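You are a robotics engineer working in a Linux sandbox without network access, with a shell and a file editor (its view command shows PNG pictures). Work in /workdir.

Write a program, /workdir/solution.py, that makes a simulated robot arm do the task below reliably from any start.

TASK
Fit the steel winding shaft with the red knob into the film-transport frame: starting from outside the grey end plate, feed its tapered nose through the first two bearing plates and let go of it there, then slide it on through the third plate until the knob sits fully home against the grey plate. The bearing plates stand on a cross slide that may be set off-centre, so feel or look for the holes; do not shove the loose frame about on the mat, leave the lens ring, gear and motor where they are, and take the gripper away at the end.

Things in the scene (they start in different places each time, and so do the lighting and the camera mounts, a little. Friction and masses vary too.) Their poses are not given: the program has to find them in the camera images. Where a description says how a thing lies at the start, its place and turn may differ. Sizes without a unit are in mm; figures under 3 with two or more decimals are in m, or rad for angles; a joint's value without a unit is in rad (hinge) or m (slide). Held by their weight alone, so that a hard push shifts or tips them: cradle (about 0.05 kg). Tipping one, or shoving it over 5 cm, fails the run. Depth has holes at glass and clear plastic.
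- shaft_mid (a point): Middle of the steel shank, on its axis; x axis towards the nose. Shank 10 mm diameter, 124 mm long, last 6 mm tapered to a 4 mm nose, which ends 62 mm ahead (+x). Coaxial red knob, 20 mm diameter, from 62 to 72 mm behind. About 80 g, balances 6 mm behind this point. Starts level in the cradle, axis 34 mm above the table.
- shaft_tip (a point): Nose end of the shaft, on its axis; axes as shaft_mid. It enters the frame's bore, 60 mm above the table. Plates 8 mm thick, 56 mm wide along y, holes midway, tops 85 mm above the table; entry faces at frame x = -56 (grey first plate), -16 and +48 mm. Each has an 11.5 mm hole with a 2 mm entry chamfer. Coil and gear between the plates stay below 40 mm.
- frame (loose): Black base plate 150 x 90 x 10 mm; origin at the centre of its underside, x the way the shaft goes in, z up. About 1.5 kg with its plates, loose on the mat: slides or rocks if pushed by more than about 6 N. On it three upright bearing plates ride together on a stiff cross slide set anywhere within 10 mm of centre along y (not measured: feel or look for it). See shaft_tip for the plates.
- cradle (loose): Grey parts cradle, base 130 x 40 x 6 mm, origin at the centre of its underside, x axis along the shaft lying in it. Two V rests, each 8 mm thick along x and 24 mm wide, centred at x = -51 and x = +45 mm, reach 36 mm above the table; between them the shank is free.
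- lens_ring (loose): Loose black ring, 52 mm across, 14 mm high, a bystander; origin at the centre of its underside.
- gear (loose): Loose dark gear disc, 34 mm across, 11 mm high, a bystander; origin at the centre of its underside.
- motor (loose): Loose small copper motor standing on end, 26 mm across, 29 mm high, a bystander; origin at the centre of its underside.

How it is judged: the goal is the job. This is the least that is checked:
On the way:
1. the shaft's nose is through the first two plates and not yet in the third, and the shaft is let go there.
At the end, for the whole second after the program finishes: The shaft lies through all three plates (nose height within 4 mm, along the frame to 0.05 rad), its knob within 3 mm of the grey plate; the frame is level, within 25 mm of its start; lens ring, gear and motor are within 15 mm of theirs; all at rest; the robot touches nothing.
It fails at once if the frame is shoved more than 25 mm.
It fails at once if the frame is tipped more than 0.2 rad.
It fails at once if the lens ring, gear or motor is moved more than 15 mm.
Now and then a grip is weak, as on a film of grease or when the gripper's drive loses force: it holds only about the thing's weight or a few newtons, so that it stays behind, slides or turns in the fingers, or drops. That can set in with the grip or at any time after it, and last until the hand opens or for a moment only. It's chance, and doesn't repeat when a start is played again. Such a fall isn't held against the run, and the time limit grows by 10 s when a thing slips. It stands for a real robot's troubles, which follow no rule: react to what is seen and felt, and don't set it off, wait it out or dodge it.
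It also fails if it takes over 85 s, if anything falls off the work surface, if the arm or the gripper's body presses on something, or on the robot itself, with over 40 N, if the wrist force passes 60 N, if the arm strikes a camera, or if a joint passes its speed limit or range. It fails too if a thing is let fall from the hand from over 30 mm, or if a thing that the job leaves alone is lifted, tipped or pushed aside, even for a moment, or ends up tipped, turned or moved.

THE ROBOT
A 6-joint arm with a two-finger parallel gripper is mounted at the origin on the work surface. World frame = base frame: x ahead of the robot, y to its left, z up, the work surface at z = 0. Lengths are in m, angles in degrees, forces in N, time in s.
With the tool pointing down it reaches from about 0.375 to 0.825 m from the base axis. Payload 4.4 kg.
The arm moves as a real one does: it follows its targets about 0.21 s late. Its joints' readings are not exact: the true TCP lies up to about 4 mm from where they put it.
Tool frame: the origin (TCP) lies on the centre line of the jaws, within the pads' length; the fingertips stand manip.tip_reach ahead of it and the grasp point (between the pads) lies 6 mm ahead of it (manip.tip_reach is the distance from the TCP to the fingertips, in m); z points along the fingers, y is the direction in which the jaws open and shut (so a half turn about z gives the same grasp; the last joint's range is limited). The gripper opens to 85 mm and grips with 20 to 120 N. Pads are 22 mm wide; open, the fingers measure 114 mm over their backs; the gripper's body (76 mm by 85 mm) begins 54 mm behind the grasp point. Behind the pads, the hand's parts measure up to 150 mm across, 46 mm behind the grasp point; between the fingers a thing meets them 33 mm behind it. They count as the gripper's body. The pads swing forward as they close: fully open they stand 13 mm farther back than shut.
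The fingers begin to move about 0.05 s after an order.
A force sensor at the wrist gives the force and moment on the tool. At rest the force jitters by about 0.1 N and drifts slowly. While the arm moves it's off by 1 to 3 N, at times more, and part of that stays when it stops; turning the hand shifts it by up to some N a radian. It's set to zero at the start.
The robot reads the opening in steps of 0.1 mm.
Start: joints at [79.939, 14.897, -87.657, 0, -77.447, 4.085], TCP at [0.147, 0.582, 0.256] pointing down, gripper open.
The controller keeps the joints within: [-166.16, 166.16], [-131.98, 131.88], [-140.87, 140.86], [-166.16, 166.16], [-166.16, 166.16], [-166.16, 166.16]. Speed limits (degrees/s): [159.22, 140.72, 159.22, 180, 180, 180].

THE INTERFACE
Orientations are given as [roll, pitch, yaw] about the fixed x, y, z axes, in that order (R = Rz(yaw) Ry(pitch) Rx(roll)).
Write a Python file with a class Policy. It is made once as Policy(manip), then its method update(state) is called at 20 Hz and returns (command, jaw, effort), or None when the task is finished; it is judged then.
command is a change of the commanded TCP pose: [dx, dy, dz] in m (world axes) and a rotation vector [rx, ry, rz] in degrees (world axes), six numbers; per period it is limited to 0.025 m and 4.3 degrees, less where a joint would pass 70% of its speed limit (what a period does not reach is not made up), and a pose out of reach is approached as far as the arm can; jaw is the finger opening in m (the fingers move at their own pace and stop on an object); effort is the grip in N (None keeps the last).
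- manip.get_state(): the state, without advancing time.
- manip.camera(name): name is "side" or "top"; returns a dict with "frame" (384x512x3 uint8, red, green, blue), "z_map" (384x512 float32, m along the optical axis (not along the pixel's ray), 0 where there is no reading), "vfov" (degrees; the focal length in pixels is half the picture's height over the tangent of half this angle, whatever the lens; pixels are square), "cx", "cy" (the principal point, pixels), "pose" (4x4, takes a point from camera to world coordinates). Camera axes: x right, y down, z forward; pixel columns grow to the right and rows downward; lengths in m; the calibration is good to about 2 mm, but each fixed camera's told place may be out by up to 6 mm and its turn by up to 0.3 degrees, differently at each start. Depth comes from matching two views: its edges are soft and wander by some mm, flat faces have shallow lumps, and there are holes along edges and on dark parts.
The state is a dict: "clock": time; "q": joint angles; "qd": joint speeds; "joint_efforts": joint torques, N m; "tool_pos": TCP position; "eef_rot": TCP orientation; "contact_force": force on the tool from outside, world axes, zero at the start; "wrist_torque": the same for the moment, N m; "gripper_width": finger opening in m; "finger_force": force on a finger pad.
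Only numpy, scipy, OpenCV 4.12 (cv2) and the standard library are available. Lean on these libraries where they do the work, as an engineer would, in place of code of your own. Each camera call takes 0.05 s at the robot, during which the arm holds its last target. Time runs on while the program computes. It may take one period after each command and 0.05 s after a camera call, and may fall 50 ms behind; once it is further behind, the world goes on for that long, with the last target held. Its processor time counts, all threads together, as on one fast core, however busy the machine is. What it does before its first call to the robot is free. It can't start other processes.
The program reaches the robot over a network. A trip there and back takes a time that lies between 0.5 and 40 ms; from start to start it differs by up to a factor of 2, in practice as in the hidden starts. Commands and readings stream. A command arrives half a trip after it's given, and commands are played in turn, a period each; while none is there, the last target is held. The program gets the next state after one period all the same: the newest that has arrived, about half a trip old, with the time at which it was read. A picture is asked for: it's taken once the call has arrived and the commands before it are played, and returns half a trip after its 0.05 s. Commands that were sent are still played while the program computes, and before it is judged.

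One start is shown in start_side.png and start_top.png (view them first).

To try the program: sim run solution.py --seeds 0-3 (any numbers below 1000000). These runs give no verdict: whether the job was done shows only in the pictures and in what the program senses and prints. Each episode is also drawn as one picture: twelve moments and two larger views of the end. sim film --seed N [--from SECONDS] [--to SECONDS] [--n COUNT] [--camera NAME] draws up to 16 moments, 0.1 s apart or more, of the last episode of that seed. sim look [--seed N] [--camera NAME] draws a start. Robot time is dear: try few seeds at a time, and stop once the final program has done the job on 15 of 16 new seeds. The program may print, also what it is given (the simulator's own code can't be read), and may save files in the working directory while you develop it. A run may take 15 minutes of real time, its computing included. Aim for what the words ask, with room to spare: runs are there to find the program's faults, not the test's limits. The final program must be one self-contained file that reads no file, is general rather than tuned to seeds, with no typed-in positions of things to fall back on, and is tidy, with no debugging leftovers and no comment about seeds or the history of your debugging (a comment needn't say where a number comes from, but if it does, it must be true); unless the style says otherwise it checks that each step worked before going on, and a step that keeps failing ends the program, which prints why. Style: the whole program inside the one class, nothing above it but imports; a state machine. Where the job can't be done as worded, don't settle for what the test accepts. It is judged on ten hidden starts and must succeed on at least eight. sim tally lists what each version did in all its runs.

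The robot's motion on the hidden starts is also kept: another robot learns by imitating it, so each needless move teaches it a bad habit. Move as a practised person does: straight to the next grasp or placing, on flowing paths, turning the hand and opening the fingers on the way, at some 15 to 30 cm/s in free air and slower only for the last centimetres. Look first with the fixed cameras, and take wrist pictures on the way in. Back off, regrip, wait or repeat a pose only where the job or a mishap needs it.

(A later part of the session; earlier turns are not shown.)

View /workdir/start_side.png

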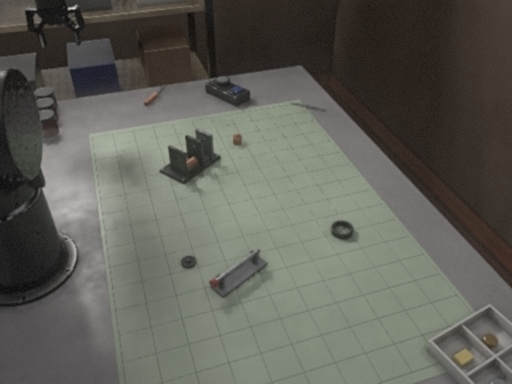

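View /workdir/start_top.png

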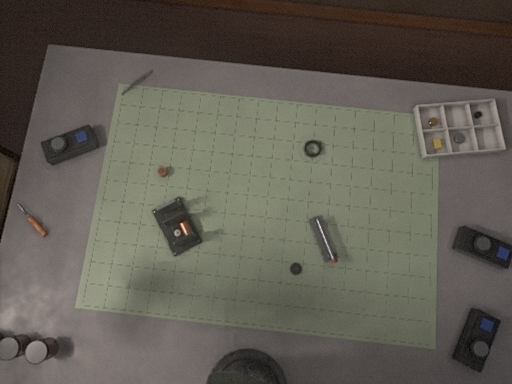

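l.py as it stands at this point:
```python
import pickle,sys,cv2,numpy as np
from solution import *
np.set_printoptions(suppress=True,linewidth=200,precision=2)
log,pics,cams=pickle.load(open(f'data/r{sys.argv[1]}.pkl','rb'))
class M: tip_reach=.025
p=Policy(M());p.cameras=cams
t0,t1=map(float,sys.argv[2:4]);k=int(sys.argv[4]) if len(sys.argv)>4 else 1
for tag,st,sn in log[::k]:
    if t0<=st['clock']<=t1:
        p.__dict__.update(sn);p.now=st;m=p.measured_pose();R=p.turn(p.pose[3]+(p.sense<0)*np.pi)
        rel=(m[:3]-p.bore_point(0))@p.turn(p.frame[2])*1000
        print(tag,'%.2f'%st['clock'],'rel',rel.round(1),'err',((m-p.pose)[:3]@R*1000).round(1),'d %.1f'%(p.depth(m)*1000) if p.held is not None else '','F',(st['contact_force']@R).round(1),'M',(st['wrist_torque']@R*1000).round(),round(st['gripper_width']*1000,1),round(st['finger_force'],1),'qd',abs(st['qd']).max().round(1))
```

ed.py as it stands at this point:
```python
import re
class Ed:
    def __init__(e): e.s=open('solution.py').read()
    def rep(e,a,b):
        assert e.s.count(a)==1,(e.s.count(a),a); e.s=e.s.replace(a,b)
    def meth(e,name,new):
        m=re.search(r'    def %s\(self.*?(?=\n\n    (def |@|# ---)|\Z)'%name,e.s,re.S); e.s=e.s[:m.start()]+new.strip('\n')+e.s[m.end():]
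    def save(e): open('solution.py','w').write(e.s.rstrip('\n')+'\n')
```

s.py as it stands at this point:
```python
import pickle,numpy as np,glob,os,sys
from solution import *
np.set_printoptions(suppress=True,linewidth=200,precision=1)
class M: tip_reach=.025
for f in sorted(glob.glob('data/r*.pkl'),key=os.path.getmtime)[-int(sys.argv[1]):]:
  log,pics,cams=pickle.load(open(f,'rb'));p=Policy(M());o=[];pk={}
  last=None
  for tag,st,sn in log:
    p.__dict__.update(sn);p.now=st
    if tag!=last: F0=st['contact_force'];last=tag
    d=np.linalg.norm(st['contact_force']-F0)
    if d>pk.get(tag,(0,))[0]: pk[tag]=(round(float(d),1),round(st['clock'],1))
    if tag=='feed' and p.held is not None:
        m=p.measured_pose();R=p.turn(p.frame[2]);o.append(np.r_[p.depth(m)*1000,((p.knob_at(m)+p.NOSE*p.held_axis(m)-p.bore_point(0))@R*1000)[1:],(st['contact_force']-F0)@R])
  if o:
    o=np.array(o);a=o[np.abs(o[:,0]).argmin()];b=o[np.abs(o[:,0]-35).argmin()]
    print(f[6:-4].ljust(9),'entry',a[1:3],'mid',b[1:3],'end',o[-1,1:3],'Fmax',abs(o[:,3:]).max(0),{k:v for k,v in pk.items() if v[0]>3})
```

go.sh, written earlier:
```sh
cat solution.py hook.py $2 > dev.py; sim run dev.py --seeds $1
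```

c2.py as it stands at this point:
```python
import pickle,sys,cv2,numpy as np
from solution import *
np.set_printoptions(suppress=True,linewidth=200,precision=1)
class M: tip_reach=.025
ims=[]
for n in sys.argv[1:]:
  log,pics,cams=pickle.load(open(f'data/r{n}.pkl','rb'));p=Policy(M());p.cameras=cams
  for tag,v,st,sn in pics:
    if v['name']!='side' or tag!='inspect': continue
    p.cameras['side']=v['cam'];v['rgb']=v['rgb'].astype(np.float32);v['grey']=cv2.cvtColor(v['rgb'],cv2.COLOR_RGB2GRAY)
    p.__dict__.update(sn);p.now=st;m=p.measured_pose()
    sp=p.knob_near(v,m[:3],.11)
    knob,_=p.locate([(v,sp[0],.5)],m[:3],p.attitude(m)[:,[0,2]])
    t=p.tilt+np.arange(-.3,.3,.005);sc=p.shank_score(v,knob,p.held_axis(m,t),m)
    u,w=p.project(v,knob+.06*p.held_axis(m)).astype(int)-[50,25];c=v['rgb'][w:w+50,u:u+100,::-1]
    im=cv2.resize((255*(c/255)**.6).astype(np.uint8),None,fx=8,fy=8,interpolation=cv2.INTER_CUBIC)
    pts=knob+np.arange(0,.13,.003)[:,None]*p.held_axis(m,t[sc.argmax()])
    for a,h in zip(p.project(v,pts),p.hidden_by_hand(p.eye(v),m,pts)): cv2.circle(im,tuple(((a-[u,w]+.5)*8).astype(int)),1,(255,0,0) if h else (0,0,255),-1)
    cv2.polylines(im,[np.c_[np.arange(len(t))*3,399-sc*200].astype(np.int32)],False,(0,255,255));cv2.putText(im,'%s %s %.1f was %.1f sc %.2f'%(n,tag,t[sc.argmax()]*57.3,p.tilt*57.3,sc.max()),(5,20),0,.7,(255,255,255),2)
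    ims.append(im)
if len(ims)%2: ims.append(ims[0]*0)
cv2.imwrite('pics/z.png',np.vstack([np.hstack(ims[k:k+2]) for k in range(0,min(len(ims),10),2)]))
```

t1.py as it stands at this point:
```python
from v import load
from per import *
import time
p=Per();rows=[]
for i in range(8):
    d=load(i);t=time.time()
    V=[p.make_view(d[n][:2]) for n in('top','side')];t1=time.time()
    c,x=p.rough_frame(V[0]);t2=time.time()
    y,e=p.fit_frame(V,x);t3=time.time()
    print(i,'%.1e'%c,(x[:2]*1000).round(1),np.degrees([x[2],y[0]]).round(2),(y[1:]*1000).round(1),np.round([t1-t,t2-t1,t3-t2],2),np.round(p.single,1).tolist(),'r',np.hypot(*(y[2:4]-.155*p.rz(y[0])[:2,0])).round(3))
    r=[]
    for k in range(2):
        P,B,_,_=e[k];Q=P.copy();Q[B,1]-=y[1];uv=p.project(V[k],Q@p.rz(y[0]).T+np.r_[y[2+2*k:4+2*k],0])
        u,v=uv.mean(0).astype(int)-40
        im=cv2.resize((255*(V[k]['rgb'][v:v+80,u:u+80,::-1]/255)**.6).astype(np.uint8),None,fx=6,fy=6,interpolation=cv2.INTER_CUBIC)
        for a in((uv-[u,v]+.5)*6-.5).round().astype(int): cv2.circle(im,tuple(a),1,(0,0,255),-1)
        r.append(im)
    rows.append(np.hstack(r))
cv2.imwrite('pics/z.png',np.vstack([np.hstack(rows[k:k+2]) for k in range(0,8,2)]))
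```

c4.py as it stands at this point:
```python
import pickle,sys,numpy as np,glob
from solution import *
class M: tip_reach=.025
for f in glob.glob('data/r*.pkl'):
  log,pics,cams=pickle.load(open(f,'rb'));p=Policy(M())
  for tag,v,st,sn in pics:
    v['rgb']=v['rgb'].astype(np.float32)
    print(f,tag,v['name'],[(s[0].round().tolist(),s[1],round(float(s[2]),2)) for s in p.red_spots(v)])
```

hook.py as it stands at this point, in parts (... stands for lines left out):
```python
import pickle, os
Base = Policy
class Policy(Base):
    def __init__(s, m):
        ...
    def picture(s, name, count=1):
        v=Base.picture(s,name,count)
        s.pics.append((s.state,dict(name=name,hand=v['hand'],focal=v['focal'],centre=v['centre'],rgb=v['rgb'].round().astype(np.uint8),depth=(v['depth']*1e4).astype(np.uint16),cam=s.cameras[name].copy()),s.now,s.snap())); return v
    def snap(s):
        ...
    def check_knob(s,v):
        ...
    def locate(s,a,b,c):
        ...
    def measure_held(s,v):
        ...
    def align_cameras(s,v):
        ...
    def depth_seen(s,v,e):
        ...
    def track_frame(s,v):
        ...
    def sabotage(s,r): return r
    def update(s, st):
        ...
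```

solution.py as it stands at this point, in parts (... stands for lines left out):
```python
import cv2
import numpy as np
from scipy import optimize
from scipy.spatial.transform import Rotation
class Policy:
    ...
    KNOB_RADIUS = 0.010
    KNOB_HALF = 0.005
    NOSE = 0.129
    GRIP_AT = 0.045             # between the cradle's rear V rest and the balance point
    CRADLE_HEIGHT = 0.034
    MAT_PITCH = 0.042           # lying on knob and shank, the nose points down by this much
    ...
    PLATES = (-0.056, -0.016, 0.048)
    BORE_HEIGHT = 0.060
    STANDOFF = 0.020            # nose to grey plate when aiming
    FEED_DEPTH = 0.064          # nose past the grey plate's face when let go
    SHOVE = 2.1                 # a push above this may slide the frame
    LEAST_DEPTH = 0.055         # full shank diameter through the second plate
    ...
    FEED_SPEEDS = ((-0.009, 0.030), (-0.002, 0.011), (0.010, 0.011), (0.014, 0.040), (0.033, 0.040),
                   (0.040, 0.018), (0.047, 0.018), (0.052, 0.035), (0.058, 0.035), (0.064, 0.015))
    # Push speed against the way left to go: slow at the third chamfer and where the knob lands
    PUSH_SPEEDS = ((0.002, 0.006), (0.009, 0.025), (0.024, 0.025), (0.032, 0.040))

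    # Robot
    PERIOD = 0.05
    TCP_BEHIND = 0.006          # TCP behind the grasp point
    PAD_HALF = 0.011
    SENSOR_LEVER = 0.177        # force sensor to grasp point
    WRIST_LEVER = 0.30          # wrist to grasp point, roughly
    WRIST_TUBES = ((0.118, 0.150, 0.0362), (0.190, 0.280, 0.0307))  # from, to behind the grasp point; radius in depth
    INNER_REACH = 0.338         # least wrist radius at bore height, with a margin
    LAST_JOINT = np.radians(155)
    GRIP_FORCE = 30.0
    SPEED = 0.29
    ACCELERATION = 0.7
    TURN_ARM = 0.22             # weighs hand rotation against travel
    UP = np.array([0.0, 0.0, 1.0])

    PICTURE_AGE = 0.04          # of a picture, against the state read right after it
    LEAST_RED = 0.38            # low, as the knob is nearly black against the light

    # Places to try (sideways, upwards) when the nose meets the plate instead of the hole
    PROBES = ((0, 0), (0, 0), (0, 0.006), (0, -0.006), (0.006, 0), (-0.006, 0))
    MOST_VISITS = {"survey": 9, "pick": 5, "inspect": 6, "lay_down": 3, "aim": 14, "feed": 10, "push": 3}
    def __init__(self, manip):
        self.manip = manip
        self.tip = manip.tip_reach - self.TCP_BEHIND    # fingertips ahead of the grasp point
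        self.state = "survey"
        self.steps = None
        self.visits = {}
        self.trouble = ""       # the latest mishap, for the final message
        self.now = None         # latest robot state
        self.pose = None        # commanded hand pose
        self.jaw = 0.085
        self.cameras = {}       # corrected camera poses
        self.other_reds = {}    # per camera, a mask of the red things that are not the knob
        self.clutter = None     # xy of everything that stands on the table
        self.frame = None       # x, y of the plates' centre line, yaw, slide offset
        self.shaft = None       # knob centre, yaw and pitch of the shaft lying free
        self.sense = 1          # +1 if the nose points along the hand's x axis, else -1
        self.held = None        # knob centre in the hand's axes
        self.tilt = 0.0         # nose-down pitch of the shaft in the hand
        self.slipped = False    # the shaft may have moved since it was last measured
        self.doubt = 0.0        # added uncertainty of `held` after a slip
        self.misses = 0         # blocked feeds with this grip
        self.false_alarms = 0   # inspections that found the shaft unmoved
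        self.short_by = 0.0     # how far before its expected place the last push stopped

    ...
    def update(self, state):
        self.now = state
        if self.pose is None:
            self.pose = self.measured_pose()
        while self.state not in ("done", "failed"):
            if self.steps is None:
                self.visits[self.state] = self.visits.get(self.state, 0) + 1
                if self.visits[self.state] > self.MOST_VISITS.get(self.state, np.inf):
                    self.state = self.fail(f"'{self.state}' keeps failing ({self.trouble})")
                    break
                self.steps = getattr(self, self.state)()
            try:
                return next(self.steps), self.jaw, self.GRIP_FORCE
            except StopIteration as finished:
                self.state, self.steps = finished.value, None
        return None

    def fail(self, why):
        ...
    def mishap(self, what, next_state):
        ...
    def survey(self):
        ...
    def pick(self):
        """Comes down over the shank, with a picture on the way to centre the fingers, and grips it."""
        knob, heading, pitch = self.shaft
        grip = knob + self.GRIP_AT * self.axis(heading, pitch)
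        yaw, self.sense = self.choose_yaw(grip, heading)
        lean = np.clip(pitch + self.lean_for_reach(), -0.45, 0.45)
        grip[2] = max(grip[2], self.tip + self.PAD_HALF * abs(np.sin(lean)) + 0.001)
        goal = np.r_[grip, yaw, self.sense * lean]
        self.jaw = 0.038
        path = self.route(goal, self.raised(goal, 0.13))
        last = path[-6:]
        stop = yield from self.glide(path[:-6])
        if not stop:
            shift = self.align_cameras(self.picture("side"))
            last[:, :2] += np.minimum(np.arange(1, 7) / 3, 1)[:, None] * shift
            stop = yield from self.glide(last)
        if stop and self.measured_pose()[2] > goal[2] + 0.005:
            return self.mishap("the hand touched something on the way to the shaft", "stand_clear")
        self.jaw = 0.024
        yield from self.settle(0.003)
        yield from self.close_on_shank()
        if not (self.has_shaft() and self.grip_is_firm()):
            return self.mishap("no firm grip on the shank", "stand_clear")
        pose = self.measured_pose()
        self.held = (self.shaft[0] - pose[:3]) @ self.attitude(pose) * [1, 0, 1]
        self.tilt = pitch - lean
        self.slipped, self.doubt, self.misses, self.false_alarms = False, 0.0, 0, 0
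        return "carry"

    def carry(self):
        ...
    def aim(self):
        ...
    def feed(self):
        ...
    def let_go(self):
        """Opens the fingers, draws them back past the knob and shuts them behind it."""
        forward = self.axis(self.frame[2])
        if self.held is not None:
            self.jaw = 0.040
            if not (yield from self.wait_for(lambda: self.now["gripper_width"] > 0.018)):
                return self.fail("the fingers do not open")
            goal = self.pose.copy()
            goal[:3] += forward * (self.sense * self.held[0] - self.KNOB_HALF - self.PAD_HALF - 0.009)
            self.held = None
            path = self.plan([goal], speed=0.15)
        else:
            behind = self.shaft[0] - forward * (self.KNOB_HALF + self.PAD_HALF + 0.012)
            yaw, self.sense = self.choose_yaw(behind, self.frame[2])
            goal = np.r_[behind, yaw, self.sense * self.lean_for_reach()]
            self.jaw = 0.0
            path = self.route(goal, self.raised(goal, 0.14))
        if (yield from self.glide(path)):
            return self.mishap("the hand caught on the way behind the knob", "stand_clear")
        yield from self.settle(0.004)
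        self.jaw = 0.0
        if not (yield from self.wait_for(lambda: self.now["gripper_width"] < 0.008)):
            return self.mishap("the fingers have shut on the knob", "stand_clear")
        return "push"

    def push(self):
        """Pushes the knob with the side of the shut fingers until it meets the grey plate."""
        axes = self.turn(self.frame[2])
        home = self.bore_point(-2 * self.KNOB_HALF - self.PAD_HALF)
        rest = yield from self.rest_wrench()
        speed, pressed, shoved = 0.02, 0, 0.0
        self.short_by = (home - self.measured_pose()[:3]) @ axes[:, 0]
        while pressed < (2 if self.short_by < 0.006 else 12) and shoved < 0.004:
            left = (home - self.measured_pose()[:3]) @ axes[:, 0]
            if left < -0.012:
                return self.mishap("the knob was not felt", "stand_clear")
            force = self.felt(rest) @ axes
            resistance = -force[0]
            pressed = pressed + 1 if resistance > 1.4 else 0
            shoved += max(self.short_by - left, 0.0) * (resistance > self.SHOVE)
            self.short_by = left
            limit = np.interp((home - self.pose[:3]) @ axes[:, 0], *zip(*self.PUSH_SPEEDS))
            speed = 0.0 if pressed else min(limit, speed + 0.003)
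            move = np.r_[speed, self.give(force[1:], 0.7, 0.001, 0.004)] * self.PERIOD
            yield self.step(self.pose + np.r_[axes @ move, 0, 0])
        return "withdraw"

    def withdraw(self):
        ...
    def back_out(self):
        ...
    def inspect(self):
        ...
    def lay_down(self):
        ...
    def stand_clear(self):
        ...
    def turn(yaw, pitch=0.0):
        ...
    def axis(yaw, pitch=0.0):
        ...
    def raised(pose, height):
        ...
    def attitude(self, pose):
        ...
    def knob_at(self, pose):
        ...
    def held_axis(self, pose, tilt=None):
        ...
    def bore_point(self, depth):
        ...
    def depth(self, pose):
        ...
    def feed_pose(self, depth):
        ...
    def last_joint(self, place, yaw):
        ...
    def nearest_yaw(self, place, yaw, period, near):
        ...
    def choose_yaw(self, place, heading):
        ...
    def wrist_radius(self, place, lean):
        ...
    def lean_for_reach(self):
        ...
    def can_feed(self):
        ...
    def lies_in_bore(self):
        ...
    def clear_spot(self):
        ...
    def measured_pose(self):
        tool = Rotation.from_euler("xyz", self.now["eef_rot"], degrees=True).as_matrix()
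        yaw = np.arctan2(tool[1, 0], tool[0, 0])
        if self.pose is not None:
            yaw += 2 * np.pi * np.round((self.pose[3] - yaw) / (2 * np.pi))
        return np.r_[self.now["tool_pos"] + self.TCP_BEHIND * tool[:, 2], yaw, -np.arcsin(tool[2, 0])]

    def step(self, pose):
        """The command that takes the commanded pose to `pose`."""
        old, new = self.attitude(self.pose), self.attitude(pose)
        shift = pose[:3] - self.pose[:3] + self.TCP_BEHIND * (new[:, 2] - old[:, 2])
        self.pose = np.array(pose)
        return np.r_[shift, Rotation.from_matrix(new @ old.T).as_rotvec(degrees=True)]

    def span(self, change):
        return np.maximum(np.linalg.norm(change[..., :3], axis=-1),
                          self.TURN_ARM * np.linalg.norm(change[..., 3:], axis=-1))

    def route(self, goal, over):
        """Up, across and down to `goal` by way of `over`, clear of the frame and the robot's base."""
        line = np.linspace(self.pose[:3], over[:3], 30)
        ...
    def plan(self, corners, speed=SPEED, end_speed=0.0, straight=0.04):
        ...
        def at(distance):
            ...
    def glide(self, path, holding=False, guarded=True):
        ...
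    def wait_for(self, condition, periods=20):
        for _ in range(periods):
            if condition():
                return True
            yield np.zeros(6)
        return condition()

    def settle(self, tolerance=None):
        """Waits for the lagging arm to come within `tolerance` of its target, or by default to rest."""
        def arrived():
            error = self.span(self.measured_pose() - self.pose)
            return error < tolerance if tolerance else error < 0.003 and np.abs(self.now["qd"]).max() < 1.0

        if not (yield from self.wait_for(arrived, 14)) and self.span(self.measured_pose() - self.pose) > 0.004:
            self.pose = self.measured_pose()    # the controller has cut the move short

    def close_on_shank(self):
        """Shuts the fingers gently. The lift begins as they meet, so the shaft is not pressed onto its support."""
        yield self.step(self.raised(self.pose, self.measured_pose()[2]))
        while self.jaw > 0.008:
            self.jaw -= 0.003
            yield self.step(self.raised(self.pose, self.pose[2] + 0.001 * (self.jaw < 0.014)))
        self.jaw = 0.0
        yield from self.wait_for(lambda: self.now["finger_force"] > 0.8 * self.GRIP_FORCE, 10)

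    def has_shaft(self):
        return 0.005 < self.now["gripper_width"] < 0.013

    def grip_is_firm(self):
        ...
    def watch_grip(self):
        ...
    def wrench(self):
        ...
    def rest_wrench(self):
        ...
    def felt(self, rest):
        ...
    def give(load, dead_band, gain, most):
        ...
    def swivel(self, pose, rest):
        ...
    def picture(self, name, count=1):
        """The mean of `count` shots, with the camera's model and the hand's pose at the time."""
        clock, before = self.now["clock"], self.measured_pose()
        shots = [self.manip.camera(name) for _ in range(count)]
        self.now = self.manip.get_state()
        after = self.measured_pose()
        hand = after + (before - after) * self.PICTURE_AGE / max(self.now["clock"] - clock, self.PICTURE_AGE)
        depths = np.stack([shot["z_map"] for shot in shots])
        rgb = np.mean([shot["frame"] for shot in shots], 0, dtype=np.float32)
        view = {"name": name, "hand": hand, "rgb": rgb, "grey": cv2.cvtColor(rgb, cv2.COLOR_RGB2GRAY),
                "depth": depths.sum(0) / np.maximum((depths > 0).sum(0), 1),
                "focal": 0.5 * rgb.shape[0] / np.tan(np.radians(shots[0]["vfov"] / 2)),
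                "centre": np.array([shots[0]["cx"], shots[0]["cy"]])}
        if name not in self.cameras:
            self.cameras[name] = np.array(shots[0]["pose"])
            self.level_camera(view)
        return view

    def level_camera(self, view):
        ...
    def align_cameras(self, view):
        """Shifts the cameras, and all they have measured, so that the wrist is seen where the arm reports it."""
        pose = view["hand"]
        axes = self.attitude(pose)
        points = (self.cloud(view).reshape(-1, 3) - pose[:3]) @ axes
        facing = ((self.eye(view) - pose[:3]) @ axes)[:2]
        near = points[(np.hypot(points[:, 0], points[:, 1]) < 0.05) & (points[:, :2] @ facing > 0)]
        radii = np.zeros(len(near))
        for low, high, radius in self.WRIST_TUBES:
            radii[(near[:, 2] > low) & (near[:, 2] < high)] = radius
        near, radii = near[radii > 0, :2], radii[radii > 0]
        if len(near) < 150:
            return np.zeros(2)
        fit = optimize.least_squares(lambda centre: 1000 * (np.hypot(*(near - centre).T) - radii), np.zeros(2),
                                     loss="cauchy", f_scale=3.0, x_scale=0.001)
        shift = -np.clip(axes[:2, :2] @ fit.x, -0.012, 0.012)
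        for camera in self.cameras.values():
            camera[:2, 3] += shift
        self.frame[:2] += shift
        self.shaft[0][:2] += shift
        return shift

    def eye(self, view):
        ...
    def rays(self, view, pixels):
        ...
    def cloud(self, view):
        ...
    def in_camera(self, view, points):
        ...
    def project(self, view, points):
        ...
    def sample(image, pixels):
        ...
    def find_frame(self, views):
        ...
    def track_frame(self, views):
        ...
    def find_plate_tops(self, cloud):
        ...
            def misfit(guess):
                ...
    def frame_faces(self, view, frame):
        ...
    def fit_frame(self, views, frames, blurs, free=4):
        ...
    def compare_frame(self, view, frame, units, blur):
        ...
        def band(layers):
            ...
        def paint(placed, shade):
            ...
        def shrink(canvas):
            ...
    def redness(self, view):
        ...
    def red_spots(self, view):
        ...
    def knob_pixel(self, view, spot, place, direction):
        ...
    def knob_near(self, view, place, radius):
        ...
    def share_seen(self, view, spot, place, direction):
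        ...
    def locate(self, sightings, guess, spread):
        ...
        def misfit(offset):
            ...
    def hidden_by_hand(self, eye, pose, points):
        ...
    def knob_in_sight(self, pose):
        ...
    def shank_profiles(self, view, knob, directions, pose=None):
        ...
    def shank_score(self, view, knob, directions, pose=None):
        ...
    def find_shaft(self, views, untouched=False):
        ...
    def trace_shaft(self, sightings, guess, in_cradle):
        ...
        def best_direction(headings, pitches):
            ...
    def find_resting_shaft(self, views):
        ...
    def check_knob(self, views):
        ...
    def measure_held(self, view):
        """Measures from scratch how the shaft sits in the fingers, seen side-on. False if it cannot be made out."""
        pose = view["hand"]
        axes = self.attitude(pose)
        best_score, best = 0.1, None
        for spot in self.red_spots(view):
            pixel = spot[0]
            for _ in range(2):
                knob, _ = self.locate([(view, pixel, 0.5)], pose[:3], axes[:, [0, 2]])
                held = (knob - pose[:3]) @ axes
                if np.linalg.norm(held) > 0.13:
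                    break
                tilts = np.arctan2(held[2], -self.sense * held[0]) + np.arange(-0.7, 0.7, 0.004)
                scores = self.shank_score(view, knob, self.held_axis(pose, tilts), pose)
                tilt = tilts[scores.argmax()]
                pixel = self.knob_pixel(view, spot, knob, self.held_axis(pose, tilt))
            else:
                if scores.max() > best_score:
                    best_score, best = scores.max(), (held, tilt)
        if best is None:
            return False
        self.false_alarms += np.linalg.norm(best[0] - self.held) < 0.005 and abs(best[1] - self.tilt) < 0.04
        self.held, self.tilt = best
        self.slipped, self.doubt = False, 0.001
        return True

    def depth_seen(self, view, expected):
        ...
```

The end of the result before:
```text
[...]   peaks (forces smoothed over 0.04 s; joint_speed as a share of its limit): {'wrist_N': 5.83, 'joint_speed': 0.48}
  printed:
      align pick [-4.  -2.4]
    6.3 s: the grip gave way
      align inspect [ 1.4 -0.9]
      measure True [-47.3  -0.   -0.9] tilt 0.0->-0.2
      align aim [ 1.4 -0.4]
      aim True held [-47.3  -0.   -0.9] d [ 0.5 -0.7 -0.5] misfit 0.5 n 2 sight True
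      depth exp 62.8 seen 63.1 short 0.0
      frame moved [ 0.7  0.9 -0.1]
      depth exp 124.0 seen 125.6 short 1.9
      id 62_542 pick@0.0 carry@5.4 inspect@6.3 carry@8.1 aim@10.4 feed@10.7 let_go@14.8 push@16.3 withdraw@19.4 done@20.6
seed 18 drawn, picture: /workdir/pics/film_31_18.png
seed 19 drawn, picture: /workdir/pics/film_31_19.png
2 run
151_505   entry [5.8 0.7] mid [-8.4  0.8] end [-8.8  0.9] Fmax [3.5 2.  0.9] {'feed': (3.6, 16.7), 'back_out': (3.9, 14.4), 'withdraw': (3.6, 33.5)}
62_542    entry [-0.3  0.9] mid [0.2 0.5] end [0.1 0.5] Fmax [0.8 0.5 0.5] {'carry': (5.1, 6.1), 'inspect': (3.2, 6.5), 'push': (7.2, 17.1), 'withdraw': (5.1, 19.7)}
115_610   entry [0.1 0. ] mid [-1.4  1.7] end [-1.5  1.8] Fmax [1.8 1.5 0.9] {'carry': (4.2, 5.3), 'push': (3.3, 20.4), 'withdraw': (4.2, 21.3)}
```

```bash
cd /workdir; python3 l.py 62_542 16.5 17.6; cat > sab_hang.py <<'E'
    def sabotage(s,r):
        if s.state=='inspect' and s.visits['inspect']==1 or (s.state=='carry' and s.visits['carry']==1):
            s.k=getattr(s,'k',0)+1
            if 18<=s.k<18+12: return r[0],0.00996,r[2]
        return r
E
sh go.sh 20-20 sab_hang.py
```

```text
push 16.50 rel [-88.9   1.2   1.2] err [-3.5  0.5 -0.1]  F [ 0.2 -0.  -0.2] M [ 2. -3.  1.] 0.0 0.0 qd 0.6
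push 16.55 rel [-88.8   1.1   1.4] err [-5.   0.4  0.2]  F [0.4 0.1 0. ] M [-1. -6. -1.] 0.0 0.0 qd 0.3
push 16.60 rel [-88.8   1.1   1.4] err [-6.8  0.4  0.2]  F [ 0.3  0.1 -0.1] M [ 2. -3.  1.] 0.0 0.0 qd 0.1
push 16.65 rel [-88.8   1.1   1.4] err [-8.7  0.3  0.2]  F [0.2 0.1 0. ] M [ 0.  0. -2.] 0.0 0.0 qd 0.2
push 16.70 rel [-88.8   1.1   1.4] err [-10.7   0.4   0.2]  F [ 0.2  0.  -0.1] M [-6.  6.  0.] 0.0 0.0 qd 3.7
push 16.75 rel [-88.5   1.3   1.4] err [-12.4   0.6   0.2]  F [-0.1 -0.2 -0. ] M [-2. 15. -2.] 0.0 0.0 qd 2.7
push 16.80 rel [-87.5   1.6   1.5] err [-13.4   0.9   0.3]  F [-0.4  0.4 -0.1] M [ 9. 29.  4.] 0.0 0.0 qd 3.2
push 16.85 rel [-85.5   1.6   1.9] err [-13.4   0.9   0.7]  F [-0.6  0.6 -0.4] M [17. 20.  2.] 0.0 0.0 qd 4.1
push 16.90 rel [-82.7   1.2   2.4] err [-12.5   0.4   1.2]  F [-0.4  0.1 -0.6] M [12. 99. -3.] 0.0 0.4 qd 5.7
push 16.95 rel [-79.6   0.5   2.8] err [-11.4  -0.2   1.6]  F [-0.5  0.4 -0.1] M [ 8. 78. -2.] 0.0 0.2 qd 6.2
push 17.00 rel [-76.5  -0.    2.9] err [-10.4  -0.7   1.6]  F [ 0.2  0.  -0.2] M [29. 76.  6.] 0.0 0.2 qd 6.2
push 17.05 rel [-73.8  -0.3   2.6] err [-9.7 -1.   1.3]  F [-1.5  0.7  1.1] M [113. 240.  10.] 0.0 0.8 qd 5.4
push 17.10 rel [-71.5  -0.3   2.1] err [-7.4 -1.2  0.6]  F [-4.6  1.7  4.8] M [287. 743.  21.] 0.0 2.3 qd 5.2
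push 17.15 rel [-69.5  -0.2   1.5] err [-5.5 -1.   0. ]  F [ 0.  -0.2 -0. ] M [15. 16.  5.] 0.0 0.1 qd 4.6
push 17.20 rel [-67.6   0.    1. ] err [-3.9 -0.8 -0.4]  F [ 0.5 -0.5 -0.6] M [-20. -13.   2.] 0.0 0.0 qd 3.8
push 17.25 rel [-66.4   0.6   0.8] err [-3.1 -0.2 -0.7]  F [-0.1  0.1 -0.1] M [23. 35.  5.] 0.0 0.2 qd 2.9
push 17.30 rel [-65.3   0.8   0.8] err [-2.6  0.  -0.7]  F [-0.2 -0.1 -0.6] M [ 6. 16. -2.] 0.0 0.1 qd 2.0
push 17.35 rel [-64.5   0.9   0.9] err [-2.6  0.1 -0.6]  F [-0.   0.  -0.9] M [ 1. 18.  6.] 0.0 0.1 qd 1.4
push 17.40 rel [-63.9   0.9   1.2] err [-2.9  0.1 -0.2]  F [-0.2  0.5 -0.6] M [ 5. 32. -0.] 0.0 0.1 qd 1.3
push 17.45 rel [-63.5   0.9   1.5] err [-3.5  0.1  0.1]  F [-0.1  0.3 -0.4] M [12. 29. -5.] 0.0 0.1 qd 1.2
push 17.50 rel [-62.9   0.8   1.9] err [-4.2  0.   0.4]  F [-0.2  0.3 -0.5] M [13. 33. -5.] 0.0 0.1 qd 1.1
push 17.55 rel [-62.3   0.7   2.3] err [-4.9 -0.1  0.8]  F [-0.4  0.2 -0.6] M [13. 27. -2.] 0.0 0.1 qd 1.5
push 17.60 rel [-61.4   0.6   2.6] err [-5.5 -0.2  1.2]  F [-0.5  0.  -0.8] M [19. 38.  4.] 0.0 0.1 qd 1.8
seed 20: ran (28.49 s, 0.27 s of it while the program computed)
  peaks (forces smoothed over 0.04 s; joint_speed as a share of its limit): {'wrist_N': 2.82, 'joint_speed': 0.35}
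  printed:
      align pick [-3.2  1. ]
    6.4 s: the grip gave way
    7.7 s: the shaft has left the fingers
      frame moved [-0.1 -0.8 -0.3]
      align pick [ 1.2 -1.8]
      align aim [ 1.7 -1.9]
      aim True held [ 44.8   0.  -13.9] d [ 2.8 -0.   0.5] misfit 3.7 n 1 sight True
      depth exp 62.6 seen 60.5 short 0.0
      frame moved [-0.9 -1.2  0.8]
      depth exp 124.0 seen 124.0 short -1.8
      id 171_546 pick@0.0 carry@5.4 inspect@6.4 stand_clear@7.7 survey@9.8 pick@10.3 carry@13.3 aim@16.4 feed@16.8 let_go@21.0 push@22.5 withdraw@25.9 done@27.0
seed 20 drawn, picture: /workdir/pics/film_32_20.png
1 run
```

```bash
cd /workdir; python3 - <<'E'
from ed import Ed
e=Ed()
e.rep("""            move = np.r_[speed, self.give(force[1:], 0.7, 0.001, 0.004)] * self.PERIOD
""","""            move = np.r_[speed, self.give(force[1:], 0.7, 0.001, 0.004)] * self.PERIOD
            move[2] += 0.1 * move[0]        # rising a little: pads that drag the knob down would wedge the shaft
""")
e.rep("""            goal[:3] += forward * (self.sense * self.held[0] - self.KNOB_HALF - self.PAD_HALF - 0.009)
""","""            goal[:3] = self.knob_at(self.pose) - forward * self.BEHIND_KNOB - 0.003 * self.UP
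""")
e.rep("self.shaft[0] - forward * (self.KNOB_HALF + self.PAD_HALF + 0.012)","self.shaft[0] - forward * (self.BEHIND_KNOB + 0.003) - 0.003 * self.UP")
e.rep("    SENSOR_LEVER =","    BEHIND_KNOB = 0.025         # grasp point to knob centre before the push, 9 mm clear\n    SENSOR_LEVER =")
e.save()
E
cat > sab_tilt.py <<'E'
    def lean_for_reach(s): return -0.7 if s.visits['pick']==1 else Base.lean_for_reach(s)
    def pick(s):
        r=yield from Base.pick(s)
        if s.visits['pick']==1:
            yield from s.glide(s.plan([s.raised(s.pose,.09)]),holding=True)
            s.held=np.array([-.045*s.sense,0,0]);s.tilt=0.
        return r
E
cat > sab_hang.py <<'E'
    def pick(s):
        r=yield from Base.pick(s)
        if s.visits['pick']==1:
            yield from s.glide(s.plan([s.raised(s.pose,.15)]),holding=True)
            yield from s.settle()
            for k in range(14):
                for s.jaw in [.0099]*3+[.0101]+[.0097]*4: yield np.zeros(6)
                h=s.knob_near(s.picture('side'),s.knob_at(s.pose)+[0,0,.02],.06)
                if h is None or np.linalg.norm(h[0]-s.project(s.picture('side'),s.knob_at(s.pose)))>13: break
            s.jaw=0
            yield from s.wait_for(lambda:False,6)
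        return r
E
cat solution.py hook.py sab_tilt.py | sed 's/-0.45, 0.45/-0.75, 0.45/' > dev.py; sim run dev.py --seeds 21-21; sh go.sh 22-22 sab_hang.py; python3 s.py 2
```

```text
seed 21: ran (69.68 s, 0.96 s of it while the program computed)
  peaks (forces smoothed over 0.04 s; joint_speed as a share of its limit): {'wrist_N': 4.65, 'joint_speed': 0.7}
  printed:
      align pick [-2.6 -2.3]
    8.1 s: the knob is not where the hand should have it
      align inspect [ 2.3 12. ]
      measure True [-35.5  -0.   34.4] tilt 0.0->39.8
    10.3 s: the shaft needs a fresh grip
      frame moved [ 0.1 -0.8 -0. ]
      align pick [-0.3  1. ]
      align aim [ 9.8 -5. ]
      aim False held [-44.9   0.  -13.7] d [0. 0. 0.] misfit 18.6 n 1 sight False
    21.6 s: the shaft may have moved in the fingers
      align inspect [-8.3  4.8]
      measure True [-44.5  -0.   -2.8] tilt 0.0->0.5
      align aim [ 9.3 -5. ]
      aim True held [-44.5  -0.   -2.8] d [ 0. -0.  0.] misfit 0.0 n 0 sight False
    27.2 s: the nose is blocked -0 mm into the frame
      align inspect [-9.3  5.3]
      frame moved [ 0.5 -1.2 -0.3]
      measure True [-44.8  -0.   -3.7] tilt 0.5->0.1
      align aim [ 8.8 -5.3]
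      aim True held [-44.8  -0.   -3.7] d [ 0.  0. -0.] misfit 0.0 n 0 sight False
    33.5 s: the nose is blocked -0 mm into the frame
      align aim [-0.8  0.3]
      aim True held [-44.8   0.   -3.7] d [-0. -0. -0.] misfit 0.0 n 0 sight False
    35.8 s: the nose is blocked 2 mm into the frame
      align aim [-0.1  0.2]
      aim True held [-44.8   0.   -3.7] d [0. 0. 0.] misfit 0.0 n 0 sight False
    38.0 s: the nose is blocked 1 mm into the frame
      align aim [ 0.8 -1.2]
      aim True held [-44.8   0.   -3.7] d [-0. -0.  0.] misfit 0.0 n 0 sight False
    40.2 s: the nose is blocked -0 mm into the frame
      align aim [-0.4  0.3]
      aim True held [-44.8   0.   -3.7] d [0.8 5.  0.7] misfit 8.1 n 1 sight False
    42.6 s: the nose is blocked 2 mm into the frame
      align inspect [-8.2  5.3]
      frame moved [ 0.  -0.1 -0.6]
      measure True [-44.7   0.   -3.9] tilt 0.1->0.1
    45.2 s: the shaft needs a fresh grip
      frame moved [-0.   0.  -0.1]
      align pick [ 0. -2.]
      align aim [ 8.3 -3.2]
      aim True held [-44.8  -0.  -13.8] d [-0.  0.  0.] misfit 0.0 n 0 sight False
    56.5 s: the nose is blocked 1 mm into the frame
      align inspect [-8.1  5.2]
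      frame moved [ 0.6 -0.9 -0.1]
      measure True [-44.6  -0.   -4.1] tilt 0.0->0.3
      align aim [ 8.  -5.7]
      aim True held [-44.6  -0.   -4.1] d [0.7 5.2 0.7] misfit 8.9 n 1 sight False
    62.8 s: the nose is blocked 0 mm into the frame
      align aim [0.5 0.5]
      aim True held [-43.9   5.2  -3.4] d [ 0.  0. -0.] misfit 0.0 n 0 sight False
    65.1 s: the nose is blocked 1 mm into the frame
      align aim [ 0.  -0.2]
      aim True held [-43.9   5.2  -3.4] d [-0. -0.  0.] misfit 0.0 n 0 sight False
    67.4 s: the nose is blocked 1 mm into the frame
      align aim [-0.1 -0. ]
      aim True held [-43.9   5.2  -3.4] d [-0. -0.  0.] misfit 0.0 n 0 sight False
    Stopped: 'feed' keeps failing (the nose is blocked 1 mm into the frame)
      id -49_541 pick@0.0 carry@6.1 inspect@8.0 lay_down@10.2 stand_clear@13.9 survey@16.0 pick@16.6 carry@19.2 aim@21.1 inspect@21.5 carry@23.6 aim@25.3 feed@25.7 back_out@27.2 inspect@27.6 carry@29.4 aim@31.3 feed@31.7 back_out@33.5 aim@33.9 feed@34.2 back_out@35.8 aim@36.2 feed@36.5 back_out@38.0 aim@38.5 feed@38.9 back_out@40.2 aim@40.6 feed@40.9 back_out@42.6 inspect@43.0 lay_down@44.9 stand_clear@47.4 survey@49.5 pick@50.1 carry@52.8 aim@54.6 feed@55.0 back_out@56.5 inspect@56.9 carry@58.8 aim@60.7 feed@61.1 back_out@62.8 aim@63.2 feed@63.6 back_out@65.1 aim@65.5 feed@65.9 back_out@67.4 aim@67.8 failed@68.2
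seed 21 drawn, picture: /workdir/pics/film_33_21.png
1 run
seed 22: ran (27.19 s, 0.3 s of it while the program computed)
  peaks (forces smoothed over 0.04 s; joint_speed as a share of its limit): {'wrist_N': 3.08, 'joint_speed': 0.23}
  printed:
      align pick [0.5 1.9]
    7.5 s: the shaft has left the fingers
      frame moved [0.8 0.3 0.6]
      align pick [-0.5  1.5]
      align aim [ 2.7 -2.5]
      aim True held [-45.1   0.   -1.1] d [-1.3 -1.5 -0. ] misfit 2.4 n 2 sight True
      depth exp 63.0 seen 64.1 short 0.0
      frame moved [ 0.4  0.8 -0.3]
      depth exp 124.0 seen 122.7 short -0.8
      id 74_610 pick@0.0 stand_clear@7.5 survey@9.6 pick@10.1 carry@13.1 aim@15.5 feed@15.8 let_go@19.9 push@21.4 withdraw@24.5 done@25.7
seed 22 drawn, picture: /workdir/pics/film_34_22.png
1 run
-49_541   entry [1.  0.4] mid [-5.6  0.3] end [-0.  -6.3] Fmax [4.  1.2 1. ] {'carry': (3.3, 7.3), 'inspect': (3.4, 8.1), 'lay_down': (6.1, 12.8), 'feed': (4.0, 56.4), 'back_out': (4.3, 33.8)}
74_610    entry [-0.2  0.6] mid [0.5 0.7] end [0.6 0.8] Fmax [0.7 1.4 0.5] {'pick': (3.1, 5.5), 'carry': (5.3, 14.3), 'push': (3.2, 24.5), 'withdraw': (4.4, 25.5)}
```

```bash
cd /workdir; cat > c6.py <<'E'
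import pickle,numpy as np,sys,cv2
from solution import *
class M: tip_reach=.025
ims=[]
for a in sys.argv[1:]:
  n,want,k=a.split(':');log,pics,cams=pickle.load(open(f'data/r{n}.pkl','rb'));p=Policy(M());p.cameras=cams
  tag,v,st,sn=[x for x in pics if x[0]==want and x[1]['name']=='side'][int(k)]
  v['depth']=v['depth']/1e4;p.cameras['side']=v['cam'];p.__dict__.update(sn);m=v['hand'];A=p.attitude(m)
  c=m[:3]+.18*A[:,2];u,w=p.project(v,c).astype(int)-[30,60];pad=lambda a:np.pad(a,((100,100),(0,0))+((0,0),)*(a.ndim-2))[w+100:w+220,u:u+60]
  im=cv2.resize((255*(pad(v['rgb'])[...,::-1]/255)**.5).astype(np.uint8),None,fx=4,fy=4,interpolation=cv2.INTER_CUBIC)
  d=pad(v['depth']);ex=p.in_camera(v,m[:3]+np.linspace(-.05,.45,200)[:,None]*A[:,2]);rows=p.project(v,m[:3]+np.linspace(-.05,.45,200)[:,None]*A[:,2])[:,1]
  dd=d-np.interp(np.arange(w,w+120),rows[::-1],ex[::-1,2])[:,None]
  dm=cv2.applyColorMap(np.clip((dd+.06)/.09*255,0,255).astype(np.uint8),cv2.COLORMAP_JET);dm[d==0]=0;dm=cv2.resize(dm,None,fx=4,fy=4,interpolation=0)
  s=np.cross(A[:,2],p.eye(v)-c);s/=np.linalg.norm(s)
  for lo,hi,r in p.WRIST_TUBES:
    for z in np.arange(lo,hi,.01):
      for g in(-1,1):
        for I in(im,dm): cv2.circle(I,tuple(((p.project(v,m[:3]+z*A[:,2]+g*r*s)-[u,w]+.5)*4).astype(int)),1,(255,255,255) if I is dm else (0,0,255),-1)
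  cv2.putText(im,a,(2,15),0,.5,(0,255,255));ims+=[im,dm]
cv2.imwrite('pics/z.png',np.vstack([np.hstack(ims[k:k+8]) for k in range(0,len(ims),8)]))
E
python3 c6.py -49_541:pick:0 -49_541:inspect:0 -49_541:aim:0 -49_541:aim:1 -49_541:inspect:1 -125_461:aim:0 -56_590:aim:0 -82_420:aim:0 74_610:aim:0 171_546:aim:0 -97_504:aim:0 62_542:pick:0
```

View /workdir/pics/z.png

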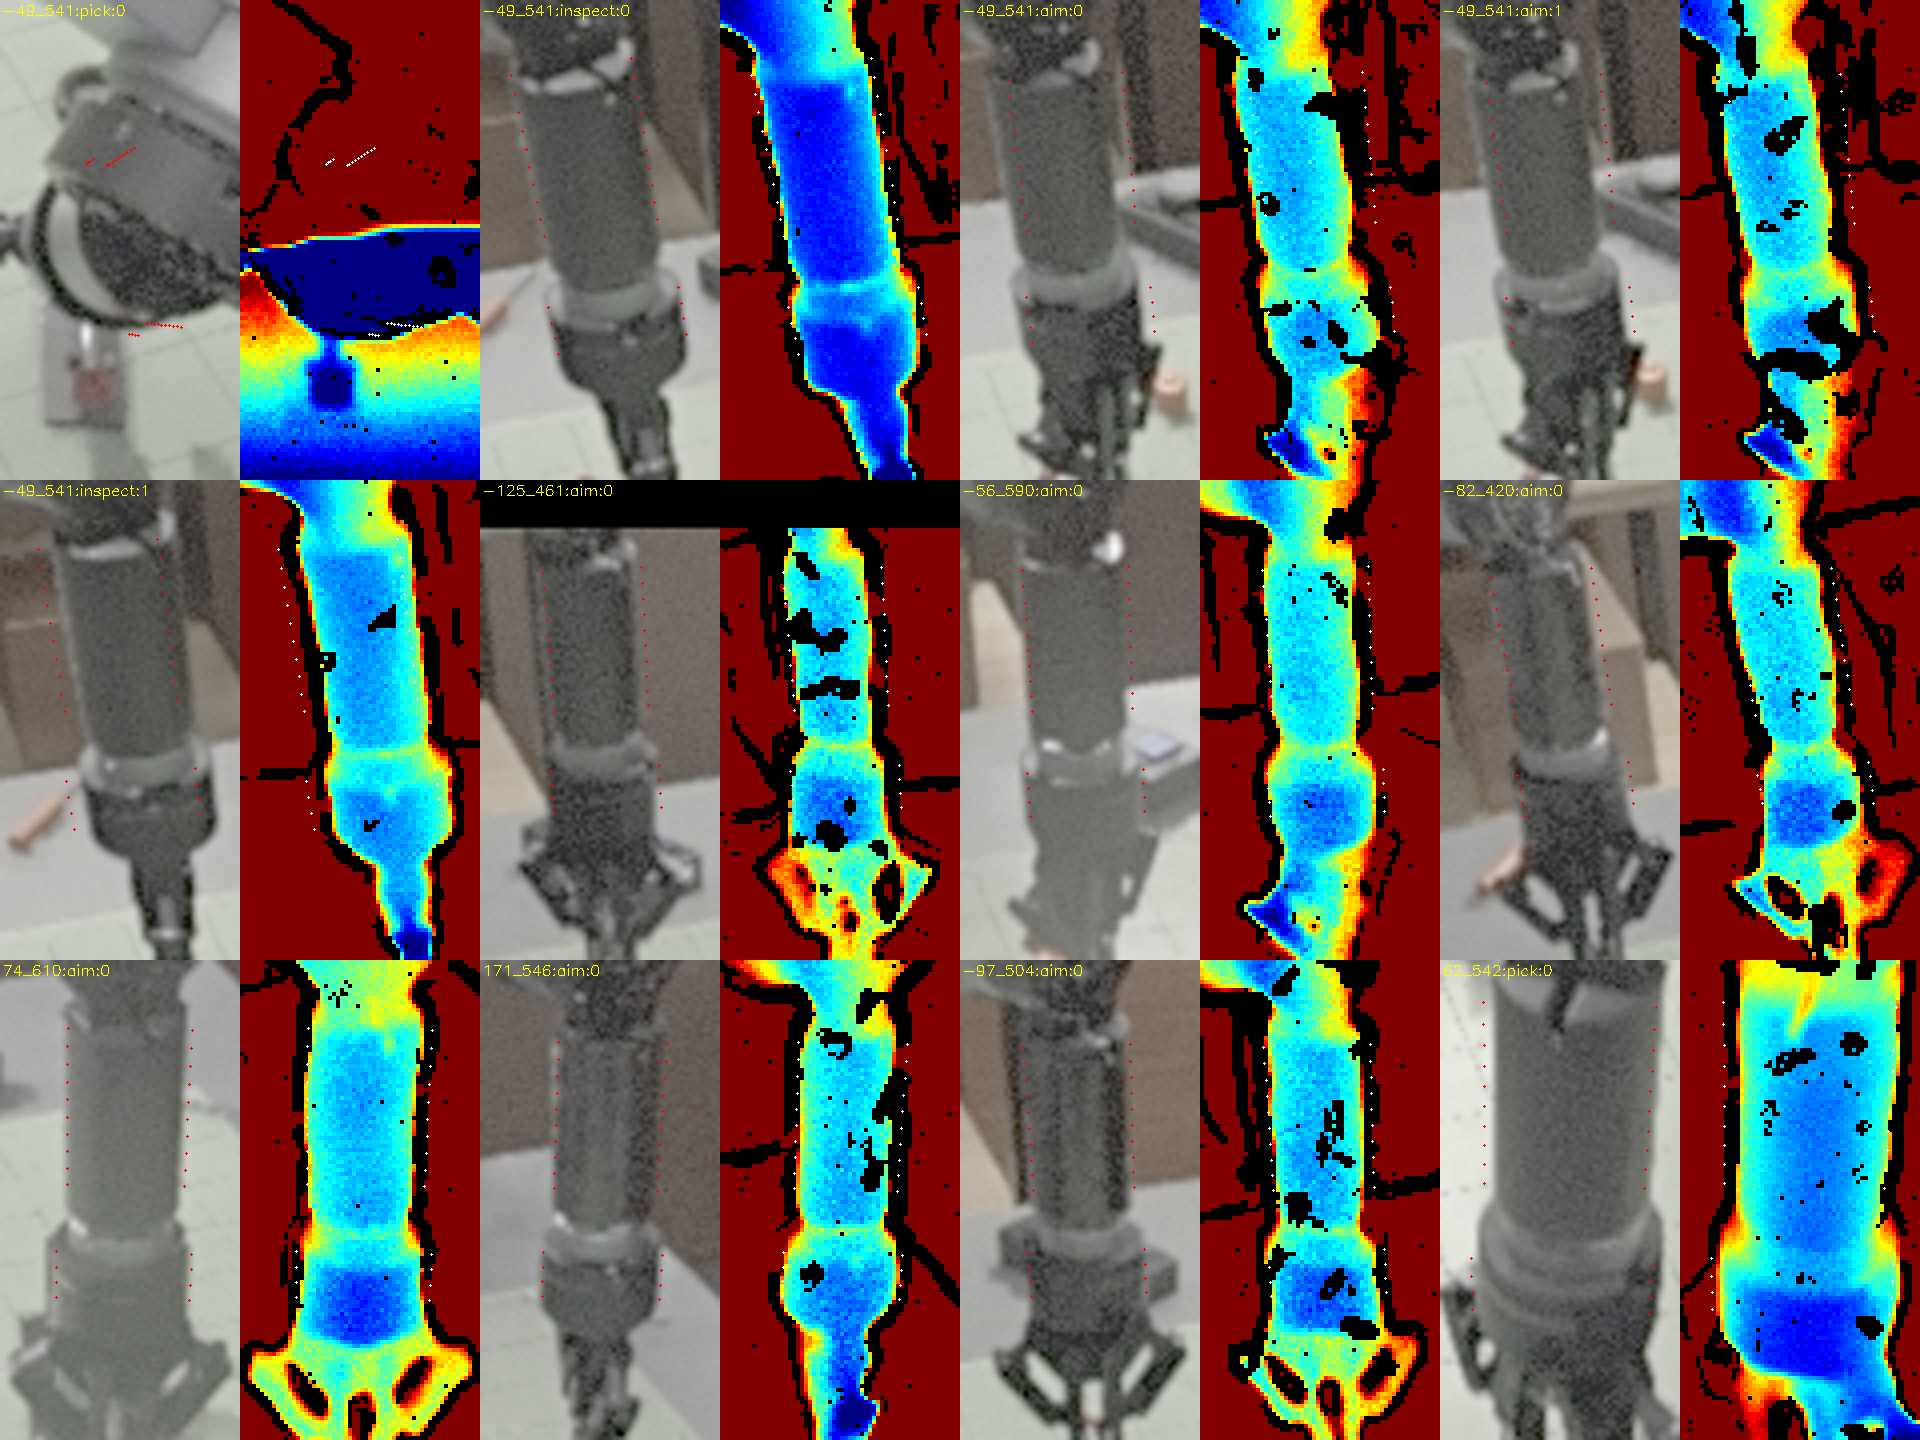

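```bash
cd /workdir; python3 - <<'E'
import pickle,numpy as np,glob,os
from solution import *
np.set_printoptions(suppress=True,linewidth=200,precision=2)
for f in sorted(glob.glob('data/r*.pkl'),key=os.path.getmtime)[-14:]:
  log,pics,cams=pickle.load(open(f,'rb'));o=[]
  for tag,v,st,sn in pics:
    if tag in('pick','aim') and v['name']=='side':
        R=Rotation.from_euler('xyz',st['eef_rot'],degrees=True).as_matrix();o.append((tag,round(np.degrees(np.arcsin(R[2,1])),2).item(),(-R[:2,2]*200).round(1).tolist()))
  print(f,o[:4])
E
python3 - <<'E'
from ed import Ed
e=Ed()
e.rep("TURN_ARM = 0.22","TURN_ARM = 0.25")
e.rep("""            self.pose = self.measured_pose()
        while""","""            self.pose, self.sent = self.measured_pose(), self.measured_tool()
        while""")
e.rep("        self.jaw = 0.085\n","        self.sent = None        # TCP position and hand axes that the controller was last sent to\n        self.jaw = 0.085\n")
e.meth('measured_pose','''
    def measured_tool(self):
        """The TCP's position and the hand's axes, with z pointing back up the fingers."""
        return self.now["tool_pos"], Rotation.from_euler("xyz", self.now["eef_rot"], degrees=True).as_matrix() * [1, -1, -1]

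    def measured_pose(self):
        tcp, axes = self.measured_tool()
        yaw = np.arctan2(axes[1, 0], axes[0, 0])
        if self.pose is not None:
            yaw += 2 * np.pi * np.round((self.pose[3] - yaw) / (2 * np.pi))
        return np.r_[tcp - self.TCP_BEHIND * axes[:, 2], yaw, -np.arcsin(axes[2, 0])]
''')
e.meth('step','''
    def step(self, pose):
        """The command that takes the hand's target to `pose`."""
        axes = self.attitude(pose)
        tcp = pose[:3] + self.TCP_BEHIND * axes[:, 2]
        command = np.r_[tcp - self.sent[0], Rotation.from_matrix(axes @ self.sent[1].T).as_rotvec(degrees=True)]
        self.pose, self.sent = np.array(pose), (tcp, axes)
        return command
''')
e.meth('settle','''
    def settle(self, tolerance=None):
        """Waits for the lagging arm to come within `tolerance` of its target, or by default to rest."""
        def error():
            tcp, axes = self.measured_tool()
            angle = Rotation.from_matrix(axes @ self.sent[1].T).magnitude()
            return max(np.linalg.norm(tcp - self.sent[0]), self.TURN_ARM * angle)

        def arrived():
            return error() < tolerance if tolerance else error() < 0.003 and np.abs(self.now["qd"]).max() < 1.0

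        for _ in range(2):
            if (yield from self.wait_for(arrived, 14)) or error() < 0.004:
                return
            self.sent = self.measured_tool()    # the controller has cut the move short: ask for the rest
            yield self.step(self.pose)
''')
e.rep('"hand": hand, "rgb"','"hand": hand, "axes": self.measured_tool()[1],\n                "rgb"')
e.rep('''        pose = view["hand"]
        axes = self.attitude(pose)
        points =''','''        pose, axes = view["hand"], view["axes"]
        points =''')
e.rep('''        shift = -np.clip(axes[:2, :2] @ fit.x, -0.012, 0.012)
''','''        shift = -axes[:2, :2] @ fit.x
        if np.median(np.abs(fit.fun)) > 3.5 or np.linalg.norm(shift) > 0.015:
            return np.zeros(2)
''')
e.save()
h=open('hook.py').read().replace("hand=v['hand'],","hand=v['hand'],axes=v['axes'],");open('hook.py','w').write(h)
E
python3 - <<'E'
import pickle,numpy as np,glob,os,solution
from solution import *
class M: tip_reach=.025
ls=optimize.least_squares
def spy(*a,**k):
    r=ls(*a,**k);print('(%d %.1f)'%(len(r.fun),np.median(abs(r.fun))),end=' ');return r
optimize.least_squares=spy
for f in sorted(glob.glob('data/r*.pkl'),key=os.path.getmtime)[-14:]:
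  log,pics,cams=pickle.load(open(f,'rb'));p=Policy(M());p.cameras=cams
  for tag,v,st,sn in pics[:12]:
    if tag in('pick','aim') and v['name']=='side' and 'hand' in v:
        p.__dict__.update(sn);p.now=st;v['axes']=p.measured_tool()[1];v['depth']=v['depth']/1e4;p.cameras['side']=v['cam'];print(tag,(p.align_cameras(v)*1000).round(1),end=' ')
  print(f)
E
```

```text
data/r-58_653.pkl [('pick', -0.09, [0.6, -0.2]), ('aim', -0.15, [-0.5, -0.2])]
data/r159_589.pkl [('pick', -0.33, [1.1, -0.4]), ('aim', 0.1, [-0.2, -0.3])]
data/r-82_420.pkl [('pick', -0.18, [0.7, -0.2]), ('aim', -0.03, [-0.1, -0.3])]
data/r-56_590.pkl [('pick', -0.21, [0.7, -0.4]), ('aim', -0.14, [-0.5, -0.2])]
data/r60_629.pkl [('pick', -0.3, [1.0, -0.3]), ('pick', -0.55, [7.0, 5.6]), ('aim', 0.05, [-0.3, -0.2])]
data/r-97_504.pkl [('pick', -0.12, [0.5, -0.3]), ('pick', 0.22, [7.5, -1.8]), ('aim', -0.08, [-0.3, -0.0])]
data/r-125_461.pkl [('pick', 0.26, [1.1, -0.4]), ('aim', 0.11, [-0.6, -0.1]), ('pick', -0.18, [-3.8, -3.9]), ('aim', -0.0, [-0.1, -0.1])]
data/r151_509.pkl [('pick', -0.14, [0.5, -0.1]), ('aim', 0.1, [-0.2, -0.3]), ('aim', -0.02, [-0.2, 0.2]), ('aim', -0.12, [0.7, 0.1])]
data/r151_505.pkl [('pick', -0.14, [0.5, -0.1]), ('aim', 0.1, [-0.2, -0.3]), ('aim', -0.0, [15.5, -8.5]), ('aim', -0.04, [16.2, -8.8])]
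data/r62_542.pkl [('pick', -0.19, [0.6, -0.4]), ('aim', 0.05, [-0.0, 0.3])]
data/r115_610.pkl [('pick', -0.11, [0.4, -0.1]), ('aim', 0.05, [0.4, -1.3])]
data/r171_546.pkl [('pick', 0.31, [0.9, -0.7]), ('pick', -0.04, [6.7, 4.0]), ('aim', -0.03, [-0.6, -0.0])]
data/r-49_541.pkl [('pick', -0.51, [-52.7, -117.1]), ('pick', -3.24, [7.3, -11.4]), ('aim', -3.13, [-8.3, -7.1]), ('aim', -3.26, [-9.8, -6.0])]
data/r74_610.pkl [('pick', -0.13, [0.6, -0.3]), ('pick', -0.02, [-0.3, -0.1]), ('pick', -0.46, [1.6, -1.2]), ('aim', 0.13, [-0.5, -0.1])]
(1925 0.9) pick [-3.1 -2.9] (1101 1.3) aim [ 1.5 -3.8] data/r-58_653.pkl
(1738 0.9) pick [-0.3 -1.4] (1226 1.3) aim [ 1.6 -1.8] data/r159_589.pkl
(1677 0.9) pick [ 1.4 -4.4] (951 1.7) aim [ 3.  -2.2] data/r-82_420.pkl
(2243 0.8) pick [-1.3 -0.3] (1047 1.7) aim [ 3.4 -4.6] data/r-56_590.pkl
(1613 0.9) pick [ 3.5 -4.9] (1293 1.1) pick [ 1.5 -0.6] (1209 1.3) aim [ 1.6 -1.2] data/r60_629.pkl
(1991 0.8) pick [-2.3 -2.6] (1573 0.9) pick [ 0.5 -0.8] (948 1.5) aim [ 1.2 -0.1] data/r-97_504.pkl
(1858 0.9) pick [1.5 0.9] (750 1.8) aim [ 5.3 -1.6] (888 1.6) pick [-0.6 -0.4] (900 1.7) aim [-0.1 -0.4] data/r-125_461.pkl
(1774 1.0) pick [ 3.  -3.6] (1291 1.3) aim [ 1.1 -0.4] (1243 1.3) aim [0.9 0.5] (1151 1.3) aim [1.1 0.1] data/r151_509.pkl
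(1802 1.1) pick [ 2.9 -3.4] (1177 1.3) aim [ 1.9 -0.8] (1222 1.3) aim [-0.5  0.7] (1110 1.2) aim [ 0.1 -0.3] data/r151_505.pkl
(2147 0.7) pick [-3.6 -3. ] (1157 1.2) aim [ 1.2 -0.3] data/r62_542.pkl
(1711 0.9) pick [-1.3 -3.6] (1205 1.1) aim [-0.2 -0.9] data/r115_610.pkl
(2285 0.7) pick [-2.6 -0. ] (1781 1.0) pick [ 1.4 -1.5] (1052 1.4) aim [ 1.7 -1.9] data/r171_546.pkl
(331 0.6) pick [-0.6 -3.6] (1141 1.2) pick [ -0.2 -11.5] (1055 1.2) aim [ -0.2 -12.9] data/r-49_541.pkl
(2364 0.8) pick [0.6 1.4] (2933 0.8) pick [-0.2  0. ] (2346 0.7) pick [-0.1 -0.1] (1420 1.4) aim [ 2.3 -2.3] data/r74_610.pkl
```

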